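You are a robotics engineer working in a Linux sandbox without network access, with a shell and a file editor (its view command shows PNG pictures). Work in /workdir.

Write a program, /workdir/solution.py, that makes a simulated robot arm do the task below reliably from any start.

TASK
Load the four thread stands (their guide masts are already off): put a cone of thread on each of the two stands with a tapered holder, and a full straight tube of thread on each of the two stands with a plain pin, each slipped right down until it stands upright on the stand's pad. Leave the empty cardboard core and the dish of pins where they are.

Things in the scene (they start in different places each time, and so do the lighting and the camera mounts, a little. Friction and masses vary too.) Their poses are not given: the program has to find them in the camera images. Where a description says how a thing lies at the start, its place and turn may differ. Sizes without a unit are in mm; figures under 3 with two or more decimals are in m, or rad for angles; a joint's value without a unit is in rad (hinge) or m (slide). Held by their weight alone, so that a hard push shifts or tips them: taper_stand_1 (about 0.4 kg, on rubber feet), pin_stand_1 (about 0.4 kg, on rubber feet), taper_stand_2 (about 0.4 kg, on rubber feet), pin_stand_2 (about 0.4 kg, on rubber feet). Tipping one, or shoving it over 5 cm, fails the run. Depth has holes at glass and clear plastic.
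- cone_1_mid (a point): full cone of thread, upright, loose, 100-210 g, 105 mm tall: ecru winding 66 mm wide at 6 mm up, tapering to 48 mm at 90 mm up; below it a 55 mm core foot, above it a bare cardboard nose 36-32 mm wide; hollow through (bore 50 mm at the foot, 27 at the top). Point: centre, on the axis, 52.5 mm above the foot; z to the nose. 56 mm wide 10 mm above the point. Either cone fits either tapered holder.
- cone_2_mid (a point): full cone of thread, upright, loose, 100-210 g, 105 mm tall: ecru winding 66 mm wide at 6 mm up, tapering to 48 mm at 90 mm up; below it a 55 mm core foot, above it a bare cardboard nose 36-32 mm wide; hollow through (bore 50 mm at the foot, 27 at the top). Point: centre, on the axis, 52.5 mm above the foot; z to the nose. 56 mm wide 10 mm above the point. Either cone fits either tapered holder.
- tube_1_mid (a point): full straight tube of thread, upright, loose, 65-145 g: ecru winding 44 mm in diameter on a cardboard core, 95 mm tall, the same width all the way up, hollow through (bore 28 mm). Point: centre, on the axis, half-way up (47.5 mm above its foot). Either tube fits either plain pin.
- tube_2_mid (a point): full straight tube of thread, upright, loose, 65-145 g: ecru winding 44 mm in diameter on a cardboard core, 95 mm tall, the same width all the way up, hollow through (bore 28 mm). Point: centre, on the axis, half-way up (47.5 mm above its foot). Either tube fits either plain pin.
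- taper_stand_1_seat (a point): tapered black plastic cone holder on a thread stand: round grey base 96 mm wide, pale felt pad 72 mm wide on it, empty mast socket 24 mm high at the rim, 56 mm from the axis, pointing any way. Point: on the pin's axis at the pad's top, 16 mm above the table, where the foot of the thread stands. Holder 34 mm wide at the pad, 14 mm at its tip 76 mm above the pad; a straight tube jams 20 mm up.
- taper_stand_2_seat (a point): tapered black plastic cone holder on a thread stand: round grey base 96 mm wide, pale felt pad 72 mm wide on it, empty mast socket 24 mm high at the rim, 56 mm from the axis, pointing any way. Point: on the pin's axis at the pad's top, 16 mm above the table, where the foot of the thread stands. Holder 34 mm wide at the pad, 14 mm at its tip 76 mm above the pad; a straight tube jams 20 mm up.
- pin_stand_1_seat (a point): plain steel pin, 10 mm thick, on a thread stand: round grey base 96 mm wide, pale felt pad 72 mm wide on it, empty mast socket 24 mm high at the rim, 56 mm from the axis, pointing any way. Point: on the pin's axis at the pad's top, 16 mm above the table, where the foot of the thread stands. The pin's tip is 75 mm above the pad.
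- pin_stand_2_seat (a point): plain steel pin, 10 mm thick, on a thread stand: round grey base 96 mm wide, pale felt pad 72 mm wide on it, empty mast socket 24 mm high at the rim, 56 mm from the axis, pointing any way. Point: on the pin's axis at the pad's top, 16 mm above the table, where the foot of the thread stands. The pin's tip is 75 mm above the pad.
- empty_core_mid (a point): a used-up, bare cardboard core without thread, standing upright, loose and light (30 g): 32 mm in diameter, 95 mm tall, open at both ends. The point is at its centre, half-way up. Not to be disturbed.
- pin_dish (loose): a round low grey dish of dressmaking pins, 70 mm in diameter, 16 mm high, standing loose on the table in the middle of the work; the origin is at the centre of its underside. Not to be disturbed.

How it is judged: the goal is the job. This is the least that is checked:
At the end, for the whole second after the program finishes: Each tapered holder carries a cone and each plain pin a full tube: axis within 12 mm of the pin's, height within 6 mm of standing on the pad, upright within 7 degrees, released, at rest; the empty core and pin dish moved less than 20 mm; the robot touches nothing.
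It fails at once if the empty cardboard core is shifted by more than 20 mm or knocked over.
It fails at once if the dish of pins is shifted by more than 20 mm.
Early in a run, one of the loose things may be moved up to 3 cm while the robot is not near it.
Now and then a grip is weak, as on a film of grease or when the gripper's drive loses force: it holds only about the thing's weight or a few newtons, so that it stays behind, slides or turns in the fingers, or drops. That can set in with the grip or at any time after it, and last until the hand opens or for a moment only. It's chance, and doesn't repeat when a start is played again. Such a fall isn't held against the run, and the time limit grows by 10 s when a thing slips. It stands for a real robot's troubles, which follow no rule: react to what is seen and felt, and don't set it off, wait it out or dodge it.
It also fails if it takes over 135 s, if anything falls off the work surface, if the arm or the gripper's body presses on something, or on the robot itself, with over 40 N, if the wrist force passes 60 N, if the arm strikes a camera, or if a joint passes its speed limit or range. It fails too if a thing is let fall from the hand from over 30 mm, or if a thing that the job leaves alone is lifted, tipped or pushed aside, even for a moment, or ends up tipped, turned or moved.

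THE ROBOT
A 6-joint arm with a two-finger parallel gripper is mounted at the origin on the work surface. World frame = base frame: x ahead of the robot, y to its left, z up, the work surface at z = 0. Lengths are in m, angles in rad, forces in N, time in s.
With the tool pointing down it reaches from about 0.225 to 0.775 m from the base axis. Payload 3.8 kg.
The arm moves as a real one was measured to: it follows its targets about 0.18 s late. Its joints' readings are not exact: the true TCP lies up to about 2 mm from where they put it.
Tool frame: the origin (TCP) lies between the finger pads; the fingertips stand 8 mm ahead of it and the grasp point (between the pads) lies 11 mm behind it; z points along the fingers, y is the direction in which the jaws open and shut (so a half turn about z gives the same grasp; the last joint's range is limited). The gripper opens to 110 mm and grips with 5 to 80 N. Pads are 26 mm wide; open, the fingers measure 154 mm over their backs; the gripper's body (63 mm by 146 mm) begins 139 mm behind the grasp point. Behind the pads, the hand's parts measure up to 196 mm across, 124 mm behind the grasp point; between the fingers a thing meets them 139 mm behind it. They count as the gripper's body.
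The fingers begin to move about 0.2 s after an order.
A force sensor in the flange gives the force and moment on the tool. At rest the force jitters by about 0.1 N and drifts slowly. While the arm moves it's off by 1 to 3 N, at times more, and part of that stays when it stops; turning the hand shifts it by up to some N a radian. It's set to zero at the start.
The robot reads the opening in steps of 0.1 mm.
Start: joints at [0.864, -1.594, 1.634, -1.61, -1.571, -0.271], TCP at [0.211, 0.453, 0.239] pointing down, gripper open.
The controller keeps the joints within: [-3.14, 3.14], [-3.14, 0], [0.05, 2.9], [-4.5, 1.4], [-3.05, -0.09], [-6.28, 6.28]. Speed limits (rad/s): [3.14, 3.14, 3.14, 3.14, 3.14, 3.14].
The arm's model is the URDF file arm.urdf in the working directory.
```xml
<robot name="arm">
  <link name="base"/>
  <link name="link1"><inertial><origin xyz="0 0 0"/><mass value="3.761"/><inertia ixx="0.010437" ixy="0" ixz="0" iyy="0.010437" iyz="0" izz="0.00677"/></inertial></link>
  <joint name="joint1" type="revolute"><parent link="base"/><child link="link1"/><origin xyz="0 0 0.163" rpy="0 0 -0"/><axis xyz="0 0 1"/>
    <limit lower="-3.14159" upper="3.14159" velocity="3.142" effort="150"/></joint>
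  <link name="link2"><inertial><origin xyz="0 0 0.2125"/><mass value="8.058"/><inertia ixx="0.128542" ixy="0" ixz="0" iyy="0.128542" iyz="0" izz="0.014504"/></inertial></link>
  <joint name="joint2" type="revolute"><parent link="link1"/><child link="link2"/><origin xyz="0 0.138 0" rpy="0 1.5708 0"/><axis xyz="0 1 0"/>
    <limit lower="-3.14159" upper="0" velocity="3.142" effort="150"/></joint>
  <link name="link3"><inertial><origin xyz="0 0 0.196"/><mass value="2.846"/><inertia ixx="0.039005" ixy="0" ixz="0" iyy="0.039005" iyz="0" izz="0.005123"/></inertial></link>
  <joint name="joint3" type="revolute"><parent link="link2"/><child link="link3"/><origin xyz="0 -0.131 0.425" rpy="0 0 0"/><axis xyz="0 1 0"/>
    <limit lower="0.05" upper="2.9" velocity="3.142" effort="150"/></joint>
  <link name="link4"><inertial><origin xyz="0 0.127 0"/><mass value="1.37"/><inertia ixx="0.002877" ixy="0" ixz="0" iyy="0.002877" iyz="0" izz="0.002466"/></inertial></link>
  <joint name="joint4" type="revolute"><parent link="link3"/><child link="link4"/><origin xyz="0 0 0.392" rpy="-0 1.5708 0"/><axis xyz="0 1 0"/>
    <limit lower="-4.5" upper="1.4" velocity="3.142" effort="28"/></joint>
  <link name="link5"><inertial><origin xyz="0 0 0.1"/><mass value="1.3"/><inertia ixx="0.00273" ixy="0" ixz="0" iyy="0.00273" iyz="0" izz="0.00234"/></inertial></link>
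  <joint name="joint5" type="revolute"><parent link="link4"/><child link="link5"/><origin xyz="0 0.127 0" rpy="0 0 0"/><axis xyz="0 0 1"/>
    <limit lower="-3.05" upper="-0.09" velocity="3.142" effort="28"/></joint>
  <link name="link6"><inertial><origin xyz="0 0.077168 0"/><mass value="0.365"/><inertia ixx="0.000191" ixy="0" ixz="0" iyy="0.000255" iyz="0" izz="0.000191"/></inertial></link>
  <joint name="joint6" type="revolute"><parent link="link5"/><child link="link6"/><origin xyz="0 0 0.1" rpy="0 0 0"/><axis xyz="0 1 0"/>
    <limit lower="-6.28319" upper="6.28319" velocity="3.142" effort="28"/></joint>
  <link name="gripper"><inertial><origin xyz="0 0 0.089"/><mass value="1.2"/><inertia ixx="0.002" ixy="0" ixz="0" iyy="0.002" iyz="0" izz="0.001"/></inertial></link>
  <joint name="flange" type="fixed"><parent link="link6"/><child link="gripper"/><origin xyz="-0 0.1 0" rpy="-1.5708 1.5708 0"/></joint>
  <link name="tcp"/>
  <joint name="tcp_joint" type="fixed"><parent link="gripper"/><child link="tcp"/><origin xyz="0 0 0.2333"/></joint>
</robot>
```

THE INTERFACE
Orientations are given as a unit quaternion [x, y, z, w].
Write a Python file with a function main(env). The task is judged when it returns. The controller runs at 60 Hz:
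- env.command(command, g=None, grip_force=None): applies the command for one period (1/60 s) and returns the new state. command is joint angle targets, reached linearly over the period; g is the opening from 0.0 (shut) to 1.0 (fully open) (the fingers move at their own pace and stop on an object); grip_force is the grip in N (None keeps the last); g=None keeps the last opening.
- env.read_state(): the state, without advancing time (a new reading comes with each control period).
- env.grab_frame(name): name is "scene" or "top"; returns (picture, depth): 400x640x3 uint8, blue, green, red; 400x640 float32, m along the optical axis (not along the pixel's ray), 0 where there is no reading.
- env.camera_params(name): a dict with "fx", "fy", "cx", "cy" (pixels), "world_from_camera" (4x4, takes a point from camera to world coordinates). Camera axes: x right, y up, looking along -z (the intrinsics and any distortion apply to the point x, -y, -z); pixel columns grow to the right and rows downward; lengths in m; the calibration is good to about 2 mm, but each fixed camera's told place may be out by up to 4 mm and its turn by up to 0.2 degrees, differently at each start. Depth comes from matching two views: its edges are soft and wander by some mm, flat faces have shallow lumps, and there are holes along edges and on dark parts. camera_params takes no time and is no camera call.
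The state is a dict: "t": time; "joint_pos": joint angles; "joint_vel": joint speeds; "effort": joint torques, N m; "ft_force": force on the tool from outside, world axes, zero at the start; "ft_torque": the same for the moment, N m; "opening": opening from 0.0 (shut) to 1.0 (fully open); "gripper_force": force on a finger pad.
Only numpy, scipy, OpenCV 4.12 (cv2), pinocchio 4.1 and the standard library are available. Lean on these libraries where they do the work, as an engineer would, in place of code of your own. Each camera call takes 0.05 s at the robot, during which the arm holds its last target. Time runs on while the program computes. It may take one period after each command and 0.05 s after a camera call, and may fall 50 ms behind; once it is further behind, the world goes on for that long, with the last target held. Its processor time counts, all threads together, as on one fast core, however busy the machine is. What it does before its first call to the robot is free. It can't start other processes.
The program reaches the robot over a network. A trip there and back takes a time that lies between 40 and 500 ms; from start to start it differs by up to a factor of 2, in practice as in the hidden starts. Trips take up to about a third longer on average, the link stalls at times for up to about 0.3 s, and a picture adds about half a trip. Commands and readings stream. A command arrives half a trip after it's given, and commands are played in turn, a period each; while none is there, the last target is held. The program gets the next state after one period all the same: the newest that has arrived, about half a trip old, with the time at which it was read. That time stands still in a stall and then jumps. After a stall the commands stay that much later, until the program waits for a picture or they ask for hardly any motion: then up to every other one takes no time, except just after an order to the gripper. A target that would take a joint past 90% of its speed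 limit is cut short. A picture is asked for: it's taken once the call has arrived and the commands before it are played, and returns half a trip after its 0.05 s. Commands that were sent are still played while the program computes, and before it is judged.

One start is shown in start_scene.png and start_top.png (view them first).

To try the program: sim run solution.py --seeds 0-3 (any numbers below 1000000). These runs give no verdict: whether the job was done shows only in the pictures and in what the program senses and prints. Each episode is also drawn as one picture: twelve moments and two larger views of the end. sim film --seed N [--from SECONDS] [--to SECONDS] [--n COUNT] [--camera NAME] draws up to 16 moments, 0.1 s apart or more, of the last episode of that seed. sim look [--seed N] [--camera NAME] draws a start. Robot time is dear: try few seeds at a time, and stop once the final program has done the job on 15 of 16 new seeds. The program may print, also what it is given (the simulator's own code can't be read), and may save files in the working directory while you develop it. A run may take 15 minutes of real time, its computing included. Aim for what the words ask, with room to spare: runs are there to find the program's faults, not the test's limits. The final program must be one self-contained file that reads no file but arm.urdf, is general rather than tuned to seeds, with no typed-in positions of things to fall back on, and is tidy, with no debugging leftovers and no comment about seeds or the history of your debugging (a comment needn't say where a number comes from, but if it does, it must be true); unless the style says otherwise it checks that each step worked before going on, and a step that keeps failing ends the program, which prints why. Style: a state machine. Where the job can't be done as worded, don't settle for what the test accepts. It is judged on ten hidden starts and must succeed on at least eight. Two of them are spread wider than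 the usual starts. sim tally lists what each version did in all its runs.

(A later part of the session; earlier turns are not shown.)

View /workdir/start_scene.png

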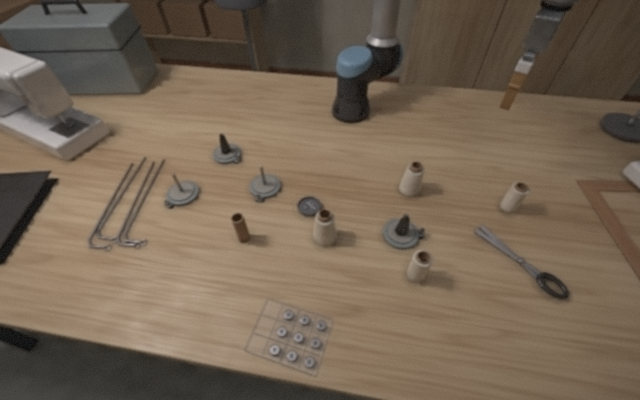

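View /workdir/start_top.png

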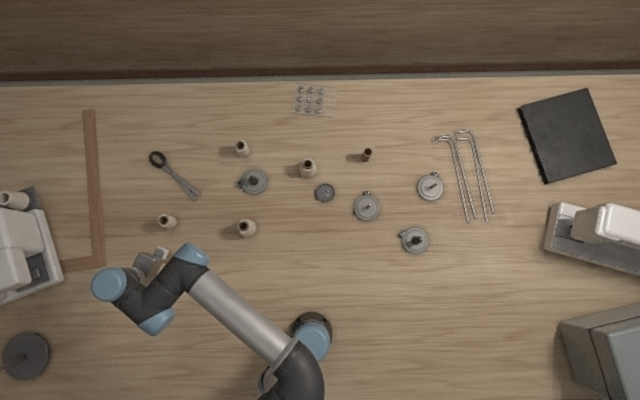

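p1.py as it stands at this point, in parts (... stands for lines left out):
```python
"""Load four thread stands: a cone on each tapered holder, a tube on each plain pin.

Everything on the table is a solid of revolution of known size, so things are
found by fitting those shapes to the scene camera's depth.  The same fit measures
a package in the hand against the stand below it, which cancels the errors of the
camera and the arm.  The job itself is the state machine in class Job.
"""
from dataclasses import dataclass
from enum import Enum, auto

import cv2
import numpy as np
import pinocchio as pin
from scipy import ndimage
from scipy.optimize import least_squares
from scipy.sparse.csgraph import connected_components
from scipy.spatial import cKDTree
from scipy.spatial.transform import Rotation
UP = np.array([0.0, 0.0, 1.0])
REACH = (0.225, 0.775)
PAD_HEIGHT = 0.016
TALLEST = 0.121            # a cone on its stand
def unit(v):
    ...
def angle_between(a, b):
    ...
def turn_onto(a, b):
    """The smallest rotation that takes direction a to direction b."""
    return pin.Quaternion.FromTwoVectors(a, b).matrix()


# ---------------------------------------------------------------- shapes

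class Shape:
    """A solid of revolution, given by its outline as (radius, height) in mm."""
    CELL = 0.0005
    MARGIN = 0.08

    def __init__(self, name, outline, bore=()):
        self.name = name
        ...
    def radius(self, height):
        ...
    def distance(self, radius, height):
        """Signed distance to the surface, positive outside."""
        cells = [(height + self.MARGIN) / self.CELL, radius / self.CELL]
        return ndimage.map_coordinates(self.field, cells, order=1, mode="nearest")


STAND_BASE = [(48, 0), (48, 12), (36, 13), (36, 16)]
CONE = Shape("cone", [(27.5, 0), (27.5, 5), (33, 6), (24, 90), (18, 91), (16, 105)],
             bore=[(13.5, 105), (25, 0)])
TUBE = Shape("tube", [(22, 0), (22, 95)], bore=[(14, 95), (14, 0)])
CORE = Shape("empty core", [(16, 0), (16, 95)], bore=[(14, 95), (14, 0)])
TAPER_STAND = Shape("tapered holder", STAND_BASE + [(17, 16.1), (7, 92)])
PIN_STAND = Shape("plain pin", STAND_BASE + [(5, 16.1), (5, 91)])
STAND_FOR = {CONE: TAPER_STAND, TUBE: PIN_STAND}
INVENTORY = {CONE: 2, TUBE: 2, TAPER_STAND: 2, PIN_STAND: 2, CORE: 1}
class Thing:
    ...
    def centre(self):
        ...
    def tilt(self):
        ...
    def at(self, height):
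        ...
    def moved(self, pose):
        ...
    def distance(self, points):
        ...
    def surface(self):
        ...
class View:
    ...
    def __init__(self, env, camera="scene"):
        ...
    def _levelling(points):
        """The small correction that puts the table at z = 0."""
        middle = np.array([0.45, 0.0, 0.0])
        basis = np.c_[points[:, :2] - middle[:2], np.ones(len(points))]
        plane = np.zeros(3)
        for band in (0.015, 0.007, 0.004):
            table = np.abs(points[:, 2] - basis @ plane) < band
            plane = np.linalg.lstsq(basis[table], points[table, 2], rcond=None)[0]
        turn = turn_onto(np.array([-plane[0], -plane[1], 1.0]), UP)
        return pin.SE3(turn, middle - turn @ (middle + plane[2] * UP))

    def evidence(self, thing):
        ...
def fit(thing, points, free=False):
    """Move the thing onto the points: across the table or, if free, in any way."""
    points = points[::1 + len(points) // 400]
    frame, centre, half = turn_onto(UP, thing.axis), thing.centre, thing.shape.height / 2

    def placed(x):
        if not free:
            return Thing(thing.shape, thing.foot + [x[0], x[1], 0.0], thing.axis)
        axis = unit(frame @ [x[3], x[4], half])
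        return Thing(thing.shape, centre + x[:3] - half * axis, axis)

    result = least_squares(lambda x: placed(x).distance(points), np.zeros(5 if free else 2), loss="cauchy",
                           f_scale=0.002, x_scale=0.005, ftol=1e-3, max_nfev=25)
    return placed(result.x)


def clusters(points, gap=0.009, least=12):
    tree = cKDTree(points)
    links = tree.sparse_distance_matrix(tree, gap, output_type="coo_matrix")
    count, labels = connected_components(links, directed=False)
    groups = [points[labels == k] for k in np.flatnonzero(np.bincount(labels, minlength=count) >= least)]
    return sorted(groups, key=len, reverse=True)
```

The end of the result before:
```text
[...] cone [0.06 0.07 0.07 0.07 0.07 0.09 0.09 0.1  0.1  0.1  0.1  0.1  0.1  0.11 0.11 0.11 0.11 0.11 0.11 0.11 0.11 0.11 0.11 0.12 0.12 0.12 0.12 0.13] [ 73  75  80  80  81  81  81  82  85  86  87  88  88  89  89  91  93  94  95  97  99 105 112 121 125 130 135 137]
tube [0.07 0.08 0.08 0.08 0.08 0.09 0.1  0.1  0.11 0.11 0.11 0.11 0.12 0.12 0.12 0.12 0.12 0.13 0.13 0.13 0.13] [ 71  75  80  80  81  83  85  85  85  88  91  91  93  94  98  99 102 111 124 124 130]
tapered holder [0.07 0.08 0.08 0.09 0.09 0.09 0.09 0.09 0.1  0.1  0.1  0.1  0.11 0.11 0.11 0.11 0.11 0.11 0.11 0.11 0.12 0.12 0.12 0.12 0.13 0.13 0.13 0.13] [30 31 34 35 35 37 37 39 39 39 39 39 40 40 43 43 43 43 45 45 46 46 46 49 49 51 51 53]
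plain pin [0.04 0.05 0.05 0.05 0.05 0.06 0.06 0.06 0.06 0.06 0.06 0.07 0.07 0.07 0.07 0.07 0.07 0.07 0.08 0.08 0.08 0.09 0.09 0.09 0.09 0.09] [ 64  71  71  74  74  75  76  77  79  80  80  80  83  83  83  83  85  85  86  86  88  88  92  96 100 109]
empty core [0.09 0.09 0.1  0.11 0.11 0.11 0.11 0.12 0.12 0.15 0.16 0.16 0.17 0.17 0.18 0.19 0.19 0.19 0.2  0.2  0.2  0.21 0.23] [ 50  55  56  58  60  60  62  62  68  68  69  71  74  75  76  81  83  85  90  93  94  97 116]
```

```bash
cd /workdir; cat > solution.py <<'E'
"""Load four thread stands: a cone on each tapered holder, a tube on each plain pin.

Everything that matters is a solid of revolution of known size, so things are
found by fitting those shapes to the scene camera's depth.  The same fit measures
a package (a cone or a tube) in the hand against the stand below it, which cancels
the errors of the camera and the arm.  The job is the state machine in class Job.
"""
from collections import Counter
from dataclasses import dataclass
from enum import Enum, auto

import cv2
import numpy as np
import pinocchio as pin
from scipy import ndimage
from scipy.interpolate import CubicSpline
from scipy.optimize import least_squares, linear_sum_assignment
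from scipy.sparse.csgraph import connected_components
from scipy.spatial import cKDTree
from scipy.spatial.transform import Rotation

RATE = 60
UP = np.array([0.0, 0.0, 1.0])
REACH = (0.225, 0.775)
STROKE = 0.110             # the gripper's full opening
FINGERTIP = 0.008          # ahead of the TCP
PAD_HEIGHT = 0.016
PIN_TIP = 0.092
TALLEST = 0.121            # a cone on its stand
HOVER_HEIGHT = 0.18        # of the TCP, when the hand is empty
CARRY_HEIGHT = 0.145       # of a carried package's foot
GRIP_FORCE = 20.0
JAW_GAP = 0.014            # between each open pad and the package
CONTACT_FORCE = 4.0
TRIES = 4                  # of any one step, for each package


class JobError(Exception):
    """The job can't go on."""


def unit(v):
    return v / np.linalg.norm(v)


def angle_between(a, b):
    return float(np.arccos(np.clip(a @ b, -1.0, 1.0)))


def flat_distance(a, b):
    return np.linalg.norm((a - b)[..., :2], axis=-1)


def turn_onto(a, b):
    """The smallest rotation that takes direction a to direction b."""
    return pin.Quaternion.FromTwoVectors(a, b).matrix()


def turn_about(axis, angle):
    return Rotation.from_rotvec(angle * axis).as_matrix()


def shifted(pose, offset):
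    return pin.SE3(pose.rotation, pose.translation + offset)


def at_height(pose, z):
    return shifted(pose, (z - pose.translation[2]) * UP)


# ---------------------------------------------------------------- shapes

class Shape:
    """A solid of revolution, given by its outline as (radius, height) in mm."""
    CELL = 0.0005
    MARGIN = 0.08

    def __init__(self, name, outline, bore=()):
        self.name = name
        self.outline = np.array(outline) / 1000.0
        self.height = self.outline[-1, 1]
        inside = bore or [(0, outline[-1][1]), (0, 0)]
        section = np.array([*outline, *inside]) / 1000.0
        solid = np.zeros((560, 240), np.uint8)
        cells = (section + [0.0, self.MARGIN]) / self.CELL
        cv2.fillPoly(solid, [np.round(cells).astype(np.int32)], 1)
        self.field = self.CELL * (ndimage.distance_transform_edt(1 - solid)
                                  - ndimage.distance_transform_edt(solid) + solid)
        h, a = np.meshgrid(np.linspace(0.002, self.height - 0.002, 20),
                           np.linspace(0, 2 * np.pi, 32, endpoint=False))
        h, a = h.ravel(), a.ravel()
        self.normals = np.c_[np.cos(a), np.sin(a), np.zeros_like(a)]
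        self.samples = self.normals * self.radius(h)[:, None] + np.outer(h, UP)

    def radius(self, height):
        return np.interp(height, self.outline[:, 1], self.outline[:, 0])

    def distance(self, radius, height):
        """Signed distance to the surface, positive outside."""
        cells = [(height + self.MARGIN) / self.CELL, radius / self.CELL]
        return ndimage.map_coordinates(self.field, cells, order=1, mode="nearest")


STAND_BASE = [(48, 0), (48, 12), (36, 13), (36, 16)]
CONE = Shape("cone", [(27.5, 0), (27.5, 5), (33, 6), (24, 90), (18, 91), (16, 105)],
             bore=[(13.5, 105), (25, 0)])
TUBE = Shape("tube", [(22, 0), (22, 95)], bore=[(14, 95), (14, 0)])
CORE = Shape("empty core", [(16, 0), (16, 95)], bore=[(14, 95), (14, 0)])
TAPER_STAND = Shape("tapered holder", STAND_BASE + [(17, 16.1), (7, 92)])
PIN_STAND = Shape("plain pin", STAND_BASE + [(5, 16.1), (5, 91)])
STAND_FOR = {CONE: TAPER_STAND, TUBE: PIN_STAND}
INVENTORY = [CONE, TUBE, TAPER_STAND, PIN_STAND] * 2 + [CORE]
GRASP_HEIGHT = {CONE: 0.056, TUBE: 0.046}      # of the TCP above the foot


@dataclass(eq=False)
class Thing:
    shape: Shape
    foot: np.ndarray
    axis: np.ndarray

    @property
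    def centre(self):
        return self.at(self.shape.height / 2)

    @property
    def tilt(self):
        return angle_between(self.axis, UP)

    def at(self, height):
        return self.foot + height * self.axis

    def moved(self, pose):
        return Thing(self.shape, pose.act(self.foot), pose.rotation @ self.axis)

    def take_pose_of(self, other):
        self.foot, self.axis = other.foot, other.axis

    def distance(self, points):
        offsets = points - self.foot
        height = offsets @ self.axis
        radius = np.sqrt(np.maximum((offsets ** 2).sum(axis=1) - height ** 2, 0.0))
        return self.shape.distance(radius, height)

    def surface(self):
        return self.foot + self.shape.samples @ turn_onto(UP, self.axis).T


def centred(shape, centre, axis):
    return Thing(shape, centre - shape.height / 2 * axis, axis)


def hand_distance(pose, width, points):
    """Distance of each point from the hand, taken as a few boxes."""
    local = (points - pose.translation) @ pose.rotation
    local[:, :2] = np.abs(local[:, :2])
    half = width / 2
    boxes = [([0.0, half, -0.060], [0.013, half + 0.022, FINGERTIP]),
             ([0.0, half, -0.100], [0.016, half + 0.036, -0.060]),
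             ([0.0, 0.0, -0.150], [0.022, 0.098, -0.100]),
             ([0.0, 0.0, -0.350], [0.045, 0.073, -0.150])]
    return np.min([np.linalg.norm(local - np.clip(local, low, high), axis=1) for low, high in boxes], axis=0)


# ---------------------------------------------------------------- vision

class View:
    """One picture of the scene camera as world points, levelled on the table."""

    def __init__(self, env):
        self.params = p = env.camera_params("scene")
        self.picture, self.depth = env.grab_frame("scene")
        rows, cols = np.nonzero(self.depth)
        d = self.depth[rows, cols]
        mount = np.array(p["world_from_camera"])
        local = np.c_[(cols - p["cx"]) / p["fx"] * d, (p["cy"] - rows) / p["fy"] * d, -d]
        points = local @ mount[:3, :3].T + mount[:3, 3]
        radius = np.hypot(points[:, 0], points[:, 1])
        inside = (radius > 0.14) & (radius < REACH[1] + 0.1) & (points[:, 0] > 0.0)
        level = self._levelling(points[inside][::12])
        self.pose = level * pin.SE3(mount[:3, :3], mount[:3, 3])
        self.eye = self.pose.translation
        # Points that float between an edge and what lies behind it are left out.
        filled = np.where(self.depth > 0, self.depth, cv2.medianBlur(self.depth, 3))
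        jump = cv2.morphologyEx(filled, cv2.MORPH_GRADIENT, cv2.getStructuringElement(cv2.MORPH_CROSS, (3, 3)))
        points = points[inside & (jump[rows, cols] < 0.035)] @ level.rotation.T + level.translation
        self.points = points[(points[:, 2] > 0.007) & (points[:, 2] < 0.35)]

    @staticmethod
    def _levelling(points):
        """The small correction that puts the table at z = 0."""
        middle = np.append(points[:, :2].mean(axis=0), 0.0)
        basis = np.c_[points[:, :2] - middle[:2], np.ones(len(points))]
        plane = np.zeros(3)
        for band in (0.015, 0.007, 0.004):
            table = np.abs(points[:, 2] - basis @ plane) < band
            plane = np.linalg.lstsq(basis[table], points[table, 2], rcond=None)[0]
        turn = turn_onto(np.array([-plane[0], -plane[1], 1.0]), UP)
        return pin.SE3(turn, middle - turn @ (middle + plane[2] * UP))

    def _sample(self, image, points):
        """The image's values at the points' pixels, and the points' depths."""
        p, local = self.params, (points - self.eye) @ self.pose.rotation
        depth = -local[:, 2]
        pixels = [p["cy"] - p["fy"] * local[:, 1] / depth, p["cx"] + p["fx"] * local[:, 0] / depth]
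        return ndimage.map_coordinates(image, pixels, order=0), depth

    def brownness(self, points):
        blue, green, red = (np.median(self._sample(self.picture[..., k], points)[0]) for k in range(3))
        return (red - blue) / (red + green + blue + 1.0)

    def evidence(self, thing):
        """The shares of the thing's near side that are (seen, seen through)."""
        normals = thing.shape.normals @ turn_onto(UP, thing.axis).T
        sight = self.eye - thing.centre
        across = unit(sight - (sight @ thing.axis) * thing.axis)
        measured, expected = self._sample(self.depth, thing.surface()[normals @ across > 0.6])
        gap = measured - expected
        return np.mean(np.abs(gap) < 0.009), np.mean(gap > 0.015)

    def misfit(self, thing, points):
        """About 1 to 2 if the thing is really there, more if it isn't."""
        return 1000 * np.minimum(np.abs(thing.distance(points)), 0.006).mean() + 3 * self.evidence(thing)[1]

    def confirms(self, thing):
        seen, through = self.evidence(thing)
        return seen > 0.3 and through < 0.4

    def upright_fit(self, shape, points, place):
        """Fit a shape that stands on the table and whose near side is at the place."""
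        foot = place * [1, 1, 0] + 0.6 * shape.radius(0.06) * unit((place - self.eye) * [1, 1, 0])
        return fit(Thing(shape, foot, UP), points)

    def best_fit(self, guesses, points):
        """The best free fit from any of the guesses, or None if the picture doesn't bear it out."""
        if len(points) < 40:
            return None
        fits = [thing for thing in (fit(guess, points, free=True) for guess in guesses) if self.confirms(thing)]
        return min(fits, key=lambda thing: self.misfit(thing, points), default=None)


def fit(thing, points, free=False):
    """Move the thing onto the points: across the table or, if free, in any way."""
    points = points[::1 + len(points) // 400]
    frame, centre, half = turn_onto(UP, thing.axis), thing.centre, thing.shape.height / 2

    def placed(x):
        if free:
            return centred(thing.shape, centre + x[:3], unit(frame @ [x[3], x[4], half]))
        return Thing(thing.shape, thing.foot + [x[0], x[1], 0.0], thing.axis)

    result = least_squares(lambda x: 1000 * placed(x).distance(points), np.zeros(5 if free else 2),
                           loss="cauchy", f_scale=2.0, x_scale=0.005, ftol=1e-3, max_nfev=25)
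    return placed(result.x)


def clusters(points, least):
    if len(points) < least:
        return []
    tree = cKDTree(points)
    _, labels = connected_components(tree.sparse_distance_matrix(tree, 0.010, output_type="coo_matrix"))
    return sorted((points[labels == k] for k in np.flatnonzero(np.bincount(labels) >= least)), key=len, reverse=True)


def height_band(points, low, high):
    return points[(points[:, 2] > low) & (points[:, 2] < high)]


def apart_from(points, things):
    for thing in things:
        points = points[thing.distance(points) > 0.009]
    return points


def take_inventory(view):
    """Tell which upright thing is which.  None unless all of them are found."""
    points = height_band(view.points, 0.0, TALLEST)
    places = []
    for group in clusters(height_band(points, 0.028, TALLEST), 10) + clusters(height_band(points, 0.011, 0.02), 100):
        place = np.median(group, axis=0)
        if np.hypot(*place[:2]) < REACH[1] + 0.04 and all(flat_distance(place, p) > 0.06 for p in places):
            places.append(place)
    if len(places) < len(INVENTORY):
        return None
    fits, costs = [], []
    for place in places:
        near = points[flat_distance(points, place) < 0.05]
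        found = {shape: view.upright_fit(shape, near, place) for shape in set(INVENTORY)}
        cost = {shape: view.misfit(thing, near) for shape, thing in found.items()}
        cost[CORE] -= 15 * (view.brownness(near) - 0.14)
        fits.append([found[shape] for shape in INVENTORY])
        costs.append([cost[shape] for shape in INVENTORY])
    things = [fits[i][j] for i, j in zip(*linear_sum_assignment(costs))]
    return things if all(view.confirms(thing) for thing in things) else None


def follow_upright(view, thing, others):
    """The thing's present pose, if it stands on the table within a few cm of where it was."""
    points = height_band(view.points, 0.0, TALLEST)
    points = apart_from(points[flat_distance(points, thing.foot) < 0.085], others)
    guesses = [thing.foot] + [np.median(g, axis=0) for g in clusters(height_band(points, 0.028, TALLEST), 10)[:1]]
    for place in guesses[::-1]:
        near = points[flat_distance(points, place) < 0.055]
        if len(near) > 40:
            found = view.upright_fit(thing.shape, near, place)
            if view.confirms(found) and view.misfit(found, near) < 3.2:
                return found
    return None


def search_package(view, shape, others):
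    """Look for a package in any pose among the points that the other things don't explain."""
    found = []
    for group in clusters(apart_from(height_band(view.points, 0.02, 0.16), others), 50)[:3]:
        place = group.mean(axis=0)
        place = place + 0.015 * unit(place - view.eye)
        long_way = np.linalg.svd(group - group.mean(axis=0), full_matrices=False)[2][0]
        level_ways = [turn_about(UP, a) @ unit(long_way * [1, 1, 0]) for a in np.arange(4) * np.pi / 2]
        thing = view.best_fit([centred(shape, place, axis) for axis in [UP, *level_ways]], group)
        if thing and view.misfit(thing, group) < 2.8:
            found.append((view.misfit(thing, group), thing))
    return min(found, key=lambda pair: pair[0])[1] if found else None


# ---------------------------------------------------------------- robot

class Arm:
    LOWER = np.array([-3.14, -3.14, 0.05, -4.5, -3.05, -6.28]) + 0.1
    UPPER = np.array([3.14, 0.0, 2.9, 1.4, -0.09, 6.28]) - 0.1
    JOINT_SPEED = 1.8

    def __init__(self, env):
        self.model = pin.buildModelFromUrdf("arm.urdf")
        self.data = self.model.createData()
        self.tcp = self.model.getFrameId("tcp")
        self.env = env
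        self.state = env.read_state()
        self.target = np.array(self.state["joint_pos"])

    @property
    def pose(self):
        """Where the TCP has been told to be."""
        return self.pose_at(self.target)

    @property
    def width(self):
        return self.state["opening"] * STROKE

    @property
    def force(self):
        return np.array(self.state["ft_force"])

    def pose_at(self, q):
        pin.framesForwardKinematics(self.model, self.data, np.asarray(q))
        return self.data.oMf[self.tcp].copy()

    def solve(self, pose, q):
        """The joint angles near q that give the pose, or None."""
        for _ in range(20):
            error = pin.log6(self.pose_at(q).actInv(pose)).vector
            if np.linalg.norm(error) < 1e-5:
                return q if np.all((q > self.LOWER) & (q < self.UPPER)) else None
            jacobian = pin.computeFrameJacobian(self.model, self.data, q, self.tcp, pin.LOCAL)
            q = q + np.clip(np.linalg.solve(jacobian, error), -0.5, 0.5)
        return None

    def plan(self, goal, bow=0.0, start=None, knots=13):
        """Joint angles along the way to the goal, bowed sideways; None if out of reach."""
        way = [self.target if start is None else start]
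        origin = self.pose_at(way[0])
        turn = pin.log3(origin.rotation.T @ goal.rotation)
        for s, point in zip(np.linspace(0, 1, knots)[1:], curve(origin.translation, goal.translation, bow, knots)[1:]):
            way.append(self.solve(pin.SE3(origin.rotation @ pin.exp3(s * turn), point), way[-1]))
            if way[-1] is None:
                return None
        return np.array(way)

    def step(self, **gripper):
        self.state = self.env.command(self.target, **gripper)

    def move(self, goal, speed=0.5, bow=0.0, stop=None):
        """Move smoothly, at no more than the speed.  False if stop() came true on the way."""
        way = self.plan(goal, bow)
        if way is None:
            raise JobError(f"the arm can't reach {np.round(goal.translation, 3)}")
        length = np.linalg.norm(goal.translation - self.pose.translation) + abs(bow)
        swing = np.abs(np.diff(way, axis=0)).max() * (len(way) - 1)
        duration = max(1.875 * length / speed, 1.875 * swing / self.JOINT_SPEED, 2.2 * np.sqrt(length), 0.2)
        t = np.linspace(0, 1, int(duration * RATE) + 1)[1:]
        for q in CubicSpline(np.linspace(0, 1, len(way)), way)(t ** 3 * (10 - 15 * t + 6 * t ** 2)):
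            self.target = q
            self.step()
            if stop and stop():
                return False
        return True

    def wait(self, until, timeout):
        """Hold the target until the condition is met.  False if it isn't in time."""
        for _ in range(int(timeout * RATE)):
            self.step()
            if until():
                return True
        return False

    def arrived(self):
        return np.abs(self.state["joint_pos"] - self.target).max() < 0.0015

    def settle(self):
        self.wait(self.arrived, 2.0)

    def halt(self):
        """Give up the rest of a move: go back to where the arm was last reported."""
        self.move(self.pose_at(self.state["joint_pos"]))
        self.settle()

    def order_opening(self, width):
        self.step(g=min(width / STROKE, 1.0), grip_force=GRIP_FORCE)

    def open(self, width):
        self.order_opening(width)
        if not self.wait(lambda: abs(self.width - min(width, STROKE)) < 0.002, 4.0):
            raise JobError("the gripper doesn't open")

    def close(self):
        """Close until the fingers have moved and stopped again."""
        self.order_opening(0.0)
        widths = {self.state["t"]: self.width}
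        opened = self.width

        def stopped():
            now = self.state["t"]
            widths[now] = self.width
            earlier = [w for t, w in widths.items() if t < now - 0.2]
            return earlier and earlier[-1] < opened - 0.002 and abs(earlier[-1] - self.width) < 0.0003

        self.wait(stopped, 4.0)


def curve(start, end, bow, count):
    """Points from start to end, bowed sideways by the given distance."""
    s = np.linspace(0, 1, count)[:, None]
    side = np.cross(UP, end - start)
    return start + s * (end - start) + 4 * s * (1 - s) * bow * side / max(np.linalg.norm(side), 1e-9)


# ---------------------------------------------------------------- the job

class State(Enum):
    SURVEY = auto()
    CHOOSE = auto()
    APPROACH = auto()
    GRASP = auto()
    LIFT = auto()
    CARRY = auto()
    ALIGN = auto()
    INSERT = auto()
    SET_BACK = auto()
    RELEASE = auto()
    INSPECT = auto()
    DONE = auto()


class Job:
    """Each state is a method of the same name that returns the next state."""

    def __init__(self, env):
        self.env = env
        self.arm = Arm(env)
        self.home = self.arm.pose
        self.view = None
        self.things = []
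        self.loaded = {}           # stand -> the package seen seated on it
        self.failures = Counter()
        self.package = None        # the package in work
        self.stand = None          # and the stand it is meant for
        self.pick_pose = None
        self.held = None           # the package's pose in the tool frame
        self.held_width = None

    def run(self):
        state = State.SURVEY
        while state is not State.DONE:
            state = getattr(self, state.name.lower())()

    def report(self, text):
        print(f"{self.arm.state['t']:6.1f} s  {text}")

    def retry(self, why, state):
        """Note a failed step and go on in the given state, unless it keeps failing."""
        self.failures[self.package, why] += 1
        if self.failures[self.package, why] >= TRIES:
            raise JobError(f"{why}, {TRIES} times")
        self.report(why)
        return state

    # ---- states

    def survey(self):
        self.view = View(self.env)
        self.things = take_inventory(self.view)
        if self.things is None:
            return self.retry("not all of the things can be made out", State.SURVEY)
        return State.CHOOSE

    def choose(self):
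        """Take the shortest carry next."""
        pairs = [(package, stand) for package in self.things for stand in self.things
                 if STAND_FOR.get(package.shape) is stand.shape
                 and stand not in self.loaded and package not in self.loaded.values()]
        if not pairs:
            self.report("all four stands are loaded")
            return State.DONE
        self.package, self.stand = min(pairs, key=lambda pair: flat_distance(pair[0].foot, pair[1].foot))
        self.report(f"{self.package.shape.name} at {np.round(self.package.centre, 3)} "
                    f"goes to the {self.stand.shape.name} at {np.round(self.stand.foot[:2], 3)}")
        return State.APPROACH

    def approach(self):
        """Hover over the package and make sure that it is still there."""
        self.arm.order_opening(self.open_width())
        self.travel(at_height(self.grasp_pose(), HOVER_HEIGHT))
        self.look()
        if not self.locate_package():
            return self.retry("the package isn't where it was", State.INSPECT)
        return State.GRASP

    def grasp(self):
        arm = self.arm
        self.pick_pose = self.grasp_pose()
        arm.move(at_height(self.pick_pose, HOVER_HEIGHT))
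        arm.open(self.open_width())
        if not self.lower(self.pick_pose, 0.15, 2 * CONTACT_FORCE):
            self.rise()
            return self.retry("the fingers met something on the way down", State.INSPECT)
        arm.close()
        self.held = self.package.moved(self.pick_pose.inverse())
        self.held_width = arm.width
        if abs(arm.width - 2 * self.package.shape.radius(GRASP_HEIGHT[self.package.shape] - FINGERTIP)) > 0.008:
            return self.retry("the fingers didn't close on the package", State.RELEASE)
        return State.LIFT

    def lift(self):
        """Lift a little and see that the package comes along, then go up."""
        self.arm.move(shifted(self.pick_pose, 0.025 * UP), 0.1, stop=self.slipping)
        self.look()
        if not self.measure_held(0.008):
            return self.retry("the package slipped as it was lifted", State.SET_BACK)
        self.arm.move(at_height(self.pick_pose, CARRY_HEIGHT + GRASP_HEIGHT[self.package.shape]), 0.25,
                      stop=self.slipping)
        self.look()
        if not self.measure_held(0.008):
            return self.retry("the package slipped as it was lifted", State.SET_BACK)
        return State.CARRY

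    def carry(self):
        self.travel(self.place_pose(), speed=0.35, loaded=True)
        return State.ALIGN

    def align(self):
        """Measure the package and the stand in one picture, and bring them in line."""
        self.look()
        self.measure_held()
        if self.held is None:
            return self.retry("the package fell from the hand", State.RELEASE)
        seat = self.stand.foot
        foot = self.arm.pose.act(self.held.foot)
        self.arm.move(self.holding_upright(seat + max(foot[2], PIN_TIP + 0.02) * UP))
        self.arm.settle()
        if flat_distance(foot, seat) > 0.012:
            return self.retry("the package was far off the stand's axis", State.ALIGN)
        return State.INSERT

    def insert(self):
        """Slip the package over the tip, then down until it is felt to stand on the pad."""
        arm = self.arm

        def with_foot_at(z):
            return shifted(arm.pose, (z - arm.pose.act(self.held.foot)[2]) * UP)

        stages = [(PIN_TIP + 0.01, 0.12), (PIN_TIP - 0.012, 0.04), (PAD_HEIGHT + 0.007, 0.1), (PAD_HEIGHT - 0.005, 0.02)]
        for z, speed in stages:
            if not self.lower(with_foot_at(z), speed, CONTACT_FORCE, settle=z < PIN_TIP):
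                break
        reached = arm.pose.act(self.held.foot)[2]
        self.report(f"foot at {reached:.4f} force {np.round(arm.force, 1)} width {arm.width:.4f}")
        if reached < PAD_HEIGHT + 0.025 or self.dropped():
            return State.RELEASE
        arm.move(with_foot_at(CARRY_HEIGHT), 0.15)
        return self.retry("the package caught on the stand", State.ALIGN)

    def set_back(self):
        """Put a slipping package down where it came from, to grip it anew."""
        if self.held is not None:
            lowest = self.held.moved(self.arm.pose).surface()[:, 2].min()
            rest = self.package.surface()[:, 2].min()
            drop = min(lowest - rest, self.arm.pose.translation[2] - self.pick_pose.translation[2])
            self.lower(shifted(self.arm.pose, -drop * UP), 0.2, CONTACT_FORCE)
        return State.RELEASE

    def release(self):
        self.arm.open(self.open_width())
        if self.held is not None:
            self.package.take_pose_of(self.held.moved(self.arm.pose))
            self.held = None
        self.rise()
        return State.INSPECT

    def inspect(self):
        """See where the package has ended up."""
        self.look()
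        if not self.locate_package():
            self.travel(self.home)
            return self.retry("the package can't be seen", State.INSPECT)
        for stand in self.things:
            if stand.shape is STAND_FOR[self.package.shape] and is_seated(self.package, stand):
                self.loaded[stand] = self.package
                self.report(f"seated: {1000 * flat_distance(self.package.foot, stand.foot):.0f} mm off the axis, "
                            f"tilted {np.degrees(self.package.tilt):.0f} degrees, z {self.package.foot[2]:.4f}")
                return State.CHOOSE
        return self.retry("the package isn't on a stand", State.CHOOSE)

    # ---- seeing

    def others(self, thing):
        return [other for other in self.things if other is not thing and other is not self.package]

    def look(self):
        """Take a picture, and follow the things that should be standing on the table."""
        self.arm.settle()
        self.view = View(self.env)
        for thing in self.others(None):
            if thing not in self.loaded and thing not in self.loaded.values() and thing.tilt == 0.0:
                if thing is self.stand or self.view.evidence(thing)[1] > 0.25:
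                    found = follow_upright(self.view, thing, self.others(thing))
                    if found:
                        thing.take_pose_of(found)

    def locate_package(self):
        """Find the package while it is out of the hand."""
        view, package, others = self.view, self.package, self.others(None)
        points = height_band(view.points, 0.02, HOVER_HEIGHT - 0.02)
        found = view.best_fit([package], apart_from(points[package.distance(points) < 0.02], others))
        if found is None or view.evidence(found)[0] < 0.6:
            found = search_package(view, package.shape, others)
        if found is None:
            return False
        if found.shape is TUBE and found.axis[2] < 0:
            found = centred(TUBE, found.centre, -found.axis)
        if found.tilt < 0.15 and abs(found.foot[2]) < 0.008:
            found = follow_upright(view, found, others) or found
        package.take_pose_of(found)
        return True

    def measure_held(self, tolerance=0.0):
        """Find the package in the hand.  True if its foot is within the tolerance of where it was."""
        pose = self.arm.pose
        expected = self.held.moved(pose)
        points = self.view.points[np.linalg.norm(self.view.points - expected.at(0.03), axis=1) < 0.1]
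        points = apart_from(points[hand_distance(pose, self.arm.width, points) > 0.004], self.others(None))
        jaws, tcp = pose.rotation[:, 1], pose.translation
        guesses = [expected, Thing(expected.shape, expected.foot - 0.03 * UP, expected.axis)]
        guesses += [expected.moved(pin.SE3(turn, tcp - turn @ tcp)) for turn in (turn_about(jaws, a) for a in (-0.5, 0.5))]
        found = None if self.dropped() else self.view.best_fit(guesses, points)
        if found is None:
            if self.dropped():
                self.held = None
            return not self.slipping()
        before, self.held = self.held, found.moved(pose.inverse())
        self.report(f"held foot {np.round(1000 * self.held.foot, 1)} axis {np.round(self.held.axis, 3)} w {self.arm.width:.4f} ev {np.round(self.view.evidence(found), 2)} {self.view.misfit(found, points):.2f}")
        return (before.foot - self.held.foot) @ (pose.rotation.T @ UP) < tolerance and not self.slipping()

    def slipping(self):
        return self.arm.width < self.held_width - 0.002

    def dropped(self):
        return self.arm.width < 0.025

    # ---- choosing poses

    def open_width(self):
        return 2 * (self.package.shape.radius(0.04) + JAW_GAP)

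    def obstacles(self):
        others = self.others(None)
        clutter = apart_from(height_band(self.view.points, 0.0, 0.03), self.things)
        return np.vstack([clutter[::3]] + [thing.surface() for thing in others])

    def best_pose(self, poses, height):
        """Of the poses for the open hand, a reachable one that is clear and leaves the package in view."""
        place = poses[0].translation
        obstacles = self.obstacles()
        obstacles = obstacles[flat_distance(obstacles, place) < 0.3]
        sight = place + np.outer(np.linspace(0.04, 0.3, 12), unit(self.view.eye - place))
        width, present = self.open_width(), self.arm.pose.rotation
        scored = []
        for pose in poses:
            clearance = hand_distance(pose, width, obstacles).min(initial=0.025)
            in_view = hand_distance(pose, width, sight).min(initial=0.03)
            turn = np.linalg.norm(pin.log3(present.T @ pose.rotation))
            if clearance > 0.002:
                scored.append((3 * clearance + in_view - 0.004 * turn, pose))
        for _, pose in sorted(scored, key=lambda pair: -pair[0]):
            way = self.arm.plan(at_height(pose, height), knots=7)
            if way is not None and self.arm.solve(pose, way[-1]) is not None:
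                return pose
        raise JobError(f"there is no room for the hand at the {self.package.shape.name}")

    def grasp_pose(self):
        """Along the axis if the package stands; aslant if it lies, so that it can be turned upright."""
        package = self.package
        along = GRASP_HEIGHT[package.shape]
        poses = []
        if package.tilt < 0.5:
            frame = turn_onto(UP, package.axis) @ np.diag([1.0, -1.0, -1.0])
            poses = [pin.SE3(turn_about(package.axis, yaw) @ frame, package.at(along))
                     for yaw in np.radians(np.arange(0, 360, 15))]
        else:
            for sign in (1, -1) if package.shape is TUBE else (1,):
                axis = sign * package.axis
                jaws = unit(np.cross(UP, axis))
                tcp = package.centre + sign * (along - package.shape.height / 2) * package.axis
                for share in (0.5, 0.35, 0.65):
                    fingers = -turn_about(jaws, share * angle_between(axis, UP)) @ UP
                    poses += [pin.SE3(np.c_[np.cross(y, fingers), y, fingers], tcp) for y in (jaws, -jaws)]
        pose = self.best_pose(poses, HOVER_HEIGHT)
        if package.shape is TUBE and package.axis @ pose.rotation[:, 2] > 0:
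            package.take_pose_of(centred(TUBE, package.centre, -package.axis))
        return pose

    def holding_upright(self, foot, yaw=0.0):
        """The tool pose that holds the package upright with its foot at the given point."""
        present = self.arm.pose.rotation
        rotation = turn_about(UP, yaw) @ turn_onto(present @ self.held.axis, UP) @ present
        return pin.SE3(rotation, foot - rotation @ self.held.foot)

    def place_pose(self):
        """The tool pose over the stand, turned so that the hand will have room when it comes down."""
        poses = [self.holding_upright(self.stand.at(PAD_HEIGHT), yaw) for yaw in np.radians(np.arange(0, 360, 15))]
        height = poses[0].translation[2] + CARRY_HEIGHT - PAD_HEIGHT
        return at_height(self.best_pose(poses, height), height)

    # ---- moving

    def travel(self, goal, speed=0.6, loaded=False):
        """Cross the table.  A load is kept away from the things to be left alone, in case it falls."""
        start = self.arm.pose.translation
        delicate = [thing.surface() for thing in self.things if thing.shape is CORE]
        delicate.append(apart_from(height_band(self.view.points, 0.0, 0.03), self.things))
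        tree = cKDTree(np.vstack(delicate)[:, :2])

        def cost(bow):
            points = curve(start, goal.translation, bow, 30)
            length = np.linalg.norm(np.diff(points, axis=0), axis=1).sum()
            exposure = np.exp(-(tree.query(points[:, :2])[0] / 0.08) ** 2).mean() if loaded else 0.0
            too_near = np.hypot(points[:, 0], points[:, 1]).min() < REACH[0] + 0.02
            return length * (1 + 5 * exposure) + 10 * too_near

        bows = sorted(np.linspace(-0.2, 0.2, 11), key=cost)
        bow = next((bow for bow in bows if self.arm.plan(goal, bow) is not None), 0.0)
        self.arm.move(goal, speed, bow)

    def lower(self, goal, speed, limit, settle=True):
        """Go down to the goal.  False if something pushed back by the limit, which stops the move."""
        arm = self.arm
        baseline = arm.force[2]

        def pressed():
            return arm.force[2] - baseline > limit

        if arm.move(goal, speed, stop=pressed) and settle:
            arm.wait(lambda: pressed() or arm.arrived(), 2.0)
        if pressed():
            arm.halt()
            return False
        return True

    def rise(self):
        pose = self.arm.pose
        self.arm.move(at_height(pose, max(pose.translation[2], HOVER_HEIGHT)), 0.3)


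def is_seated(package, stand):
    return (flat_distance(package.foot, stand.foot) < 0.015 and package.tilt < np.radians(7)
            and abs(package.foot[2] - PAD_HEIGHT) < 0.007)


def main(env):
    job = Job(env)
    try:
        job.run()
    except JobError as error:
        job.report(f"stopped: {error}")
E
cat > t3.py <<'E'
from solution import *
import pickle,glob,time
class E:
    def __init__(s,o,i=0): s.o=o;s.i=i
    def camera_params(s,n): return s.o[n+'_p']
    def grab_frame(s,n): return s.o[n][s.i]
fs=sorted(glob.glob('data/c*'),key=lambda f:int(f[6:].split('_')[0]))
O=[pickle.load(open(f,'rb')) for f in fs]
if __name__=='__main__':
 for o in O:
  ref=None
  for i in range(3):
    t=time.time();v=View(E(o,i));T=take_inventory(v);t=time.time()-t
    if T is None: print('FAIL');continue
    if ref is None: ref=T
    dev=max(min(flat_distance(a.foot,b.foot) for b in ref if b.shape is a.shape) for a in T)
    fo=[follow_upright(v,Thing(a.shape,a.foot+[.02,.02,0],UP),[b for b in T if b is not a]) for a in T]
    P=height_band(v.points,0,TALLEST)
    print('%.2f dev %.1f'%(t,dev*1000),'fol %.1f'%max(1000*flat_distance(a.foot,b.foot) if b else 99 for a,b in zip(T,fo)),' '.join('%s %.2f/%.2f/%.1f'%(a.shape.name[:2],*v.evidence(a),v.misfit(a,P[flat_distance(P,a.foot)<.05])) for a in T), 'br',np.round([v.brownness(P[flat_distance(P,a.foot)<.03]) for a in T if a.shape in(TUBE,CORE)],2), [a.shape is CORE for a in T if a.shape in(TUBE,CORE)].index(True))
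E
OMP_NUM_THREADS=1 python3 t3.py
```

```text
0.19 dev 0.0 fol 1.1 co 0.96/0.00/1.4 tu 0.89/0.03/1.6 co 0.95/0.02/1.5 tu 0.96/0.00/1.7 em 0.90/0.04/1.4 ta 0.89/0.02/1.6 ta 0.93/0.01/1.3 pl 0.77/0.03/1.4 pl 0.68/0.09/1.6 br [0.11 0.08 0.17] 2
0.18 dev 2.1 fol 0.9 co 0.96/0.00/1.4 tu 0.95/0.00/1.5 co 0.94/0.03/1.5 tu 0.95/0.00/2.0 em 0.91/0.02/1.2 ta 0.91/0.04/1.5 ta 0.93/0.03/1.5 pl 0.75/0.04/1.6 pl 0.76/0.06/1.6 br [0.11 0.09 0.17] 2
0.15 dev 1.6 fol 0.8 co 0.97/0.00/1.4 tu 0.99/0.01/1.4 co 0.93/0.01/1.4 tu 0.96/0.00/1.7 em 0.86/0.03/1.4 ta 0.93/0.03/1.6 ta 0.91/0.01/1.4 pl 0.77/0.12/1.7 pl 0.75/0.04/1.4 br [0.12 0.08 0.18] 2
0.18 dev 0.0 fol 0.9 co 0.93/0.00/0.9 co 0.96/0.01/1.2 tu 0.98/0.00/1.5 tu 0.62/0.21/2.6 em 0.97/0.01/1.0 ta 0.96/0.03/1.5 ta 0.89/0.03/1.7 pl 0.68/0.14/1.9 pl 0.67/0.24/2.1 br [0.09 0.11 0.19] 2
0.18 dev 1.5 fol 1.4 co 0.93/0.00/0.9 co 0.96/0.00/1.2 tu 0.97/0.01/1.5 tu 0.56/0.21/2.6 em 0.95/0.01/1.2 ta 0.93/0.01/1.5 ta 0.87/0.07/1.8 pl 0.67/0.16/2.1 pl 0.69/0.07/1.6 br [0.09 0.11 0.19] 2
0.24 dev 2.4 fol 1.9 co 0.92/0.01/1.0 co 0.96/0.00/1.2 tu 0.99/0.00/1.6 tu 0.49/0.20/2.6 em 0.99/0.00/1.0 ta 0.94/0.01/1.6 ta 0.86/0.03/1.7 pl 0.78/0.10/1.7 pl 0.64/0.15/1.8 br [0.09 0.11 0.19] 2
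0.16 dev 0.0 fol 1.0 co 0.94/0.00/1.0 co 0.92/0.01/1.4 tu 1.00/0.00/1.4 tu 0.71/0.14/2.5 em 0.93/0.02/1.2 ta 0.91/0.01/1.3 ta 0.73/0.03/1.4 pl 0.66/0.19/2.2 pl 0.62/0.08/1.6 br [0.12 0.11 0.21] 2
0.16 dev 6.6 fol 1.0 co 0.95/0.00/1.0 co 0.91/0.01/1.4 tu 0.99/0.00/1.3 tu 0.97/0.01/1.6 em 0.89/0.02/1.1 ta 0.87/0.02/1.4 ta 0.89/0.06/1.7 pl 0.71/0.12/1.8 pl 0.65/0.03/1.7 br [0.12 0.11 0.21] 2
0.15 dev 5.8 fol 2.2 co 0.95/0.00/1.0 co 0.93/0.01/1.4 tu 0.98/0.00/1.4 tu 0.97/0.00/1.7 em 0.91/0.03/1.1 ta 0.85/0.01/1.4 ta 0.91/0.03/1.5 pl 0.68/0.18/2.0 pl 0.77/0.07/1.9 br [0.12 0.11 0.22] 2
0.16 dev 0.0 fol 0.8 co 0.98/0.00/1.4 co 0.95/0.00/1.4 tu 0.97/0.00/1.5 tu 0.96/0.01/1.6 em 0.94/0.01/1.4 ta 0.98/0.01/1.3 ta 0.83/0.05/1.6 pl 0.68/0.23/2.1 pl 0.74/0.12/1.8 br [0.11 0.11 0.17] 2
0.16 dev 8.4 fol 8.5 co 0.95/0.00/1.3 co 0.57/0.05/2.2 tu 0.95/0.01/1.6 tu 0.98/0.00/1.5 em 0.92/0.02/1.7 ta 0.97/0.01/1.3 ta 0.84/0.03/1.5 pl 0.77/0.13/1.8 pl 0.67/0.07/1.6 br [0.11 0.11 0.17] 2
0.17 dev 7.9 fol 8.7 co 0.96/0.00/1.3 co 0.53/0.09/2.2 tu 0.93/0.02/1.7 tu 0.99/0.01/1.6 em 0.92/0.04/1.8 ta 0.95/0.01/1.3 ta 0.85/0.07/1.7 pl 0.76/0.11/1.7 pl 0.72/0.15/1.7 br [0.11 0.11 0.17] 2
0.20 dev 0.0 fol 0.8 co 0.94/0.01/1.0 co 0.94/0.00/1.7 tu 1.00/0.00/1.3 tu 0.99/0.00/1.6 em 0.84/0.07/1.5 ta 0.86/0.04/1.6 ta 0.89/0.04/1.5 pl 0.68/0.17/1.9 pl 0.71/0.13/1.8 br [0.11 0.1  0.2 ] 2
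0.22 dev 1.4 fol 0.7 co 0.92/0.03/1.3 tu 0.98/0.00/1.4 co 0.94/0.01/1.3 tu 0.98/0.00/1.6 em 0.88/0.04/1.3 ta 0.86/0.04/1.5 ta 0.87/0.06/1.8 pl 0.76/0.14/1.8 pl 0.73/0.15/1.9 br [0.11 0.1  0.2 ] 2
0.24 dev 1.5 fol 0.9 co 0.93/0.02/1.1 co 0.97/0.00/1.6 tu 0.99/0.00/1.3 tu 0.98/0.00/1.6 em 0.85/0.07/1.6 ta 0.93/0.03/1.4 ta 0.88/0.04/1.7 pl 0.78/0.17/1.8 pl 0.78/0.03/1.3 br [0.11 0.1  0.2 ] 2
0.24 dev 0.0 fol 1.5 co 0.96/0.00/1.1 co 0.96/0.00/1.2 tu 0.94/0.01/1.5 tu 0.47/0.18/2.5 em 0.97/0.01/1.2 ta 0.92/0.04/1.5 ta 0.91/0.00/1.3 pl 0.65/0.14/1.9 pl 0.60/0.10/2.0 br [0.09 0.09 0.16] 2
0.18 dev 8.3 fol 1.6 co 0.93/0.00/1.1 co 0.97/0.00/1.4 tu 0.96/0.01/1.7 tu 0.96/0.01/1.7 em 0.98/0.00/1.2 ta 0.94/0.03/1.4 ta 0.98/0.01/1.4 pl 0.71/0.12/1.8 pl 0.57/0.07/1.8 br [0.09 0.09 0.16] 2
0.19 dev 2.0 fol 2.2 co 0.96/0.00/1.4 co 0.95/0.00/1.3 tu 0.95/0.01/1.5 tu 0.51/0.17/2.4 em 0.93/0.01/1.1 ta 0.96/0.03/1.5 ta 0.96/0.01/1.4 pl 0.57/0.21/2.1 pl 0.54/0.24/2.5 br [0.09 0.09 0.16] 2
0.16 dev 0.0 fol 1.3 co 0.94/0.03/1.4 co 0.64/0.10/2.0 tu 0.97/0.02/1.6 tu 0.95/0.01/1.7 em 0.96/0.01/1.2 ta 0.96/0.01/1.3 ta 0.86/0.01/1.4 pl 0.64/0.24/2.0 pl 0.59/0.06/1.7 br [0.11 0.11 0.18] 2
0.22 dev 8.9 fol 1.7 co 0.95/0.01/1.1 co 0.94/0.03/1.5 tu 0.95/0.03/1.6 tu 0.31/0.28/2.7 em 0.96/0.01/1.4 ta 0.96/0.01/1.4 ta 0.86/0.00/1.5 pl 0.73/0.11/1.9 pl 0.58/0.06/1.6 br [0.11 0.12 0.18] 2
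0.22 dev 6.6 fol 1.0 co 0.97/0.00/1.3 co 0.94/0.00/1.1 tu 0.94/0.01/1.6 tu 0.91/0.04/1.7 em 0.93/0.02/1.3 ta 0.98/0.01/1.3 ta 0.89/0.01/1.5 pl 0.62/0.06/1.6 pl 0.51/0.03/1.6 br [0.11 0.12 0.18] 2
0.17 dev 0.0 fol 0.4 co 0.97/0.00/1.0 co 0.97/0.00/1.3 tu 0.89/0.00/1.6 em 0.96/0.01/1.3 tu 0.96/0.01/1.6 ta 0.94/0.02/1.5 ta 0.86/0.07/1.6 pl 0.73/0.05/1.6 pl 0.75/0.01/1.2 br [0.12 0.19 0.12] 1
0.16 dev 8.1 fol 0.9 co 0.98/0.00/1.2 co 0.99/0.00/1.3 tu 0.91/0.00/1.5 tu 0.52/0.18/2.5 em 0.96/0.00/1.1 ta 0.92/0.01/1.3 ta 0.78/0.07/1.8 pl 0.78/0.08/1.5 pl 0.75/0.11/1.8 br [0.11 0.12 0.19] 2
0.16 dev 1.8 fol 1.4 co 0.98/0.00/1.1 co 0.97/0.00/1.2 tu 0.89/0.01/1.7 em 0.95/0.01/1.2 tu 0.88/0.02/1.9 ta 0.92/0.01/1.4 ta 0.82/0.04/1.5 pl 0.70/0.12/1.6 pl 0.67/0.14/1.9 br [0.11 0.2  0.12] 1
0.19 dev 0.0 fol 0.9 co 0.98/0.00/1.1 co 0.96/0.00/1.2 tu 0.97/0.02/1.6 tu 0.98/0.00/1.5 em 0.93/0.03/1.2 ta 0.97/0.02/1.4 ta 0.85/0.07/1.7 pl 0.83/0.11/1.6 pl 0.68/0.06/1.5 br [0.08 0.08 0.15] 2
0.19 dev 1.4 fol 1.2 co 0.94/0.00/1.2 co 0.95/0.01/1.3 tu 0.96/0.02/1.7 tu 0.97/0.00/1.6 em 0.92/0.00/1.4 ta 0.96/0.01/1.3 ta 0.89/0.01/1.4 pl 0.64/0.18/2.0 pl 0.78/0.06/1.4 br [0.08 0.08 0.15] 2
0.17 dev 1.6 fol 0.6 co 0.94/0.01/1.3 co 0.94/0.01/1.2 tu 0.98/0.01/1.6 tu 0.95/0.01/1.6 em 0.88/0.07/1.4 ta 0.94/0.02/1.4 ta 0.86/0.06/1.6 pl 0.70/0.09/1.5 pl 0.69/0.12/1.7 br [0.08 0.08 0.15] 2
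0.18 dev 0.0 fol 1.2 co 0.96/0.00/1.0 co 0.91/0.01/1.0 tu 0.97/0.00/1.5 tu 0.97/0.01/1.7 em 0.94/0.03/1.3 ta 0.93/0.03/1.5 ta 0.87/0.07/1.5 pl 0.70/0.10/1.7 pl 0.70/0.10/1.7 br [0.12 0.11 0.18] 2
0.22 dev 2.3 fol 1.9 co 0.96/0.01/1.1 co 0.94/0.01/1.2 tu 0.98/0.00/1.4 tu 0.96/0.02/1.9 em 0.91/0.03/1.5 ta 0.95/0.03/1.5 ta 0.93/0.02/1.4 pl 0.61/0.17/2.1 pl 0.72/0.12/1.8 br [0.12 0.11 0.17] 2
0.19 dev 2.5 fol 1.4 co 0.94/0.01/1.1 co 0.94/0.01/1.0 tu 0.98/0.00/1.5 tu 0.96/0.02/1.9 em 0.94/0.02/1.2 ta 0.93/0.01/1.4 ta 0.93/0.04/1.7 pl 0.69/0.12/1.8 pl 0.73/0.10/1.8 br [0.12 0.11 0.18] 2
0.18 dev 0.0 fol 1.6 co 0.95/0.01/0.9 co 0.97/0.00/1.0 tu 0.97/0.00/1.6 tu 0.93/0.04/1.6 em 0.96/0.00/1.0 ta 0.92/0.02/1.5 ta 0.92/0.01/1.4 pl 0.72/0.15/1.8 pl 0.58/0.20/2.4 br [0.12 0.12 0.19] 2
0.18 dev 1.7 fol 1.7 co 0.96/0.01/1.0 co 0.97/0.00/1.3 tu 0.95/0.00/1.8 tu 0.96/0.01/1.5 em 0.93/0.01/1.1 ta 0.96/0.02/1.3 ta 0.90/0.02/1.5 pl 0.76/0.14/1.8 pl 0.58/0.23/2.3 br [0.12 0.11 0.18] 2
0.23 dev 7.8 fol 1.2 co 0.97/0.00/1.2 co 0.97/0.00/1.2 tu 0.95/0.02/1.6 tu 0.58/0.19/2.7 em 0.97/0.01/1.1 ta 0.87/0.03/1.5 ta 0.91/0.01/1.3 pl 0.68/0.19/1.8 pl 0.62/0.26/2.3 br [0.12 0.12 0.19] 2
0.20 dev 0.0 fol 0.6 co 0.87/0.00/1.4 co 0.97/0.00/1.4 tu 0.98/0.01/1.5 tu 0.98/0.00/1.6 em 0.90/0.02/1.5 ta 0.92/0.00/1.1 ta 0.91/0.03/1.4 pl 0.61/0.13/2.0 pl 0.63/0.06/1.7 br [0.11 0.1  0.16] 2
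0.15 dev 2.2 fol 1.0 co 0.84/0.00/1.7 co 0.98/0.00/1.6 tu 0.98/0.01/1.6 tu 0.97/0.01/1.5 em 0.97/0.01/1.4 ta 0.98/0.00/1.2 ta 0.90/0.03/1.4 pl 0.64/0.05/1.8 pl 0.54/0.14/1.9 br [0.11 0.1  0.16] 2
0.16 dev 5.0 fol 1.8 co 0.84/0.00/1.5 co 0.92/0.00/1.5 tu 0.97/0.01/1.3 tu 0.97/0.01/1.5 em 0.92/0.02/1.5 ta 0.97/0.01/1.2 ta 0.93/0.03/1.4 pl 0.67/0.16/2.1 pl 0.57/0.15/1.9 br [0.11 0.1  0.16] 2
0.16 dev 0.0 fol 0.9 co 0.94/0.00/1.2 co 0.96/0.01/1.5 tu 0.96/0.00/1.8 tu 0.98/0.01/1.5 em 0.85/0.06/1.4 ta 0.93/0.01/1.5 ta 0.78/0.04/1.7 pl 0.86/0.06/1.6 pl 0.77/0.08/1.6 br [0.13 0.13 0.23] 2
0.16 dev 1.9 fol 1.3 co 0.98/0.00/1.0 co 0.96/0.00/1.3 tu 0.97/0.00/1.6 tu 0.97/0.01/1.4 em 0.91/0.03/1.1 ta 0.93/0.01/1.4 ta 0.82/0.03/1.5 pl 0.86/0.06/1.5 pl 0.77/0.16/1.9 br [0.13 0.13 0.23] 2
0.24 dev 1.2 fol 3.0 co 0.96/0.00/1.1 co 0.97/0.00/1.5 tu 0.99/0.00/1.5 tu 0.96/0.01/1.5 em 0.93/0.02/1.2 ta 0.91/0.01/1.3 ta 0.78/0.01/1.6 pl 0.83/0.06/1.5 pl 0.72/0.02/1.5 br [0.13 0.13 0.23] 2
0.19 dev 0.0 fol 2.1 co 0.96/0.00/1.2 co 0.54/0.11/2.1 tu 0.98/0.01/1.4 tu 0.95/0.01/1.4 em 0.98/0.00/1.0 ta 0.89/0.04/1.5 ta 0.86/0.01/1.6 pl 0.57/0.15/1.8 pl 0.64/0.21/2.0 br [0.13 0.09 0.19] 2
0.15 dev 8.0 fol 0.7 co 0.91/0.00/1.2 co 0.95/0.01/1.4 tu 0.97/0.01/1.3 tu 0.99/0.00/1.4 em 0.93/0.00/0.9 ta 0.90/0.02/1.3 ta 0.84/0.04/1.9 pl 0.67/0.11/1.8 pl 0.61/0.10/1.7 br [0.13 0.09 0.2 ] 2
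0.18 dev 9.0 fol 1.4 co 0.94/0.00/1.1 co 0.97/0.00/1.3 tu 0.95/0.03/1.4 tu 0.93/0.03/1.7 em 0.95/0.03/1.0 ta 0.91/0.02/1.3 ta 0.83/0.01/1.6 pl 0.74/0.04/1.6 pl 0.69/0.14/2.0 br [0.13 0.09 0.19] 2
```

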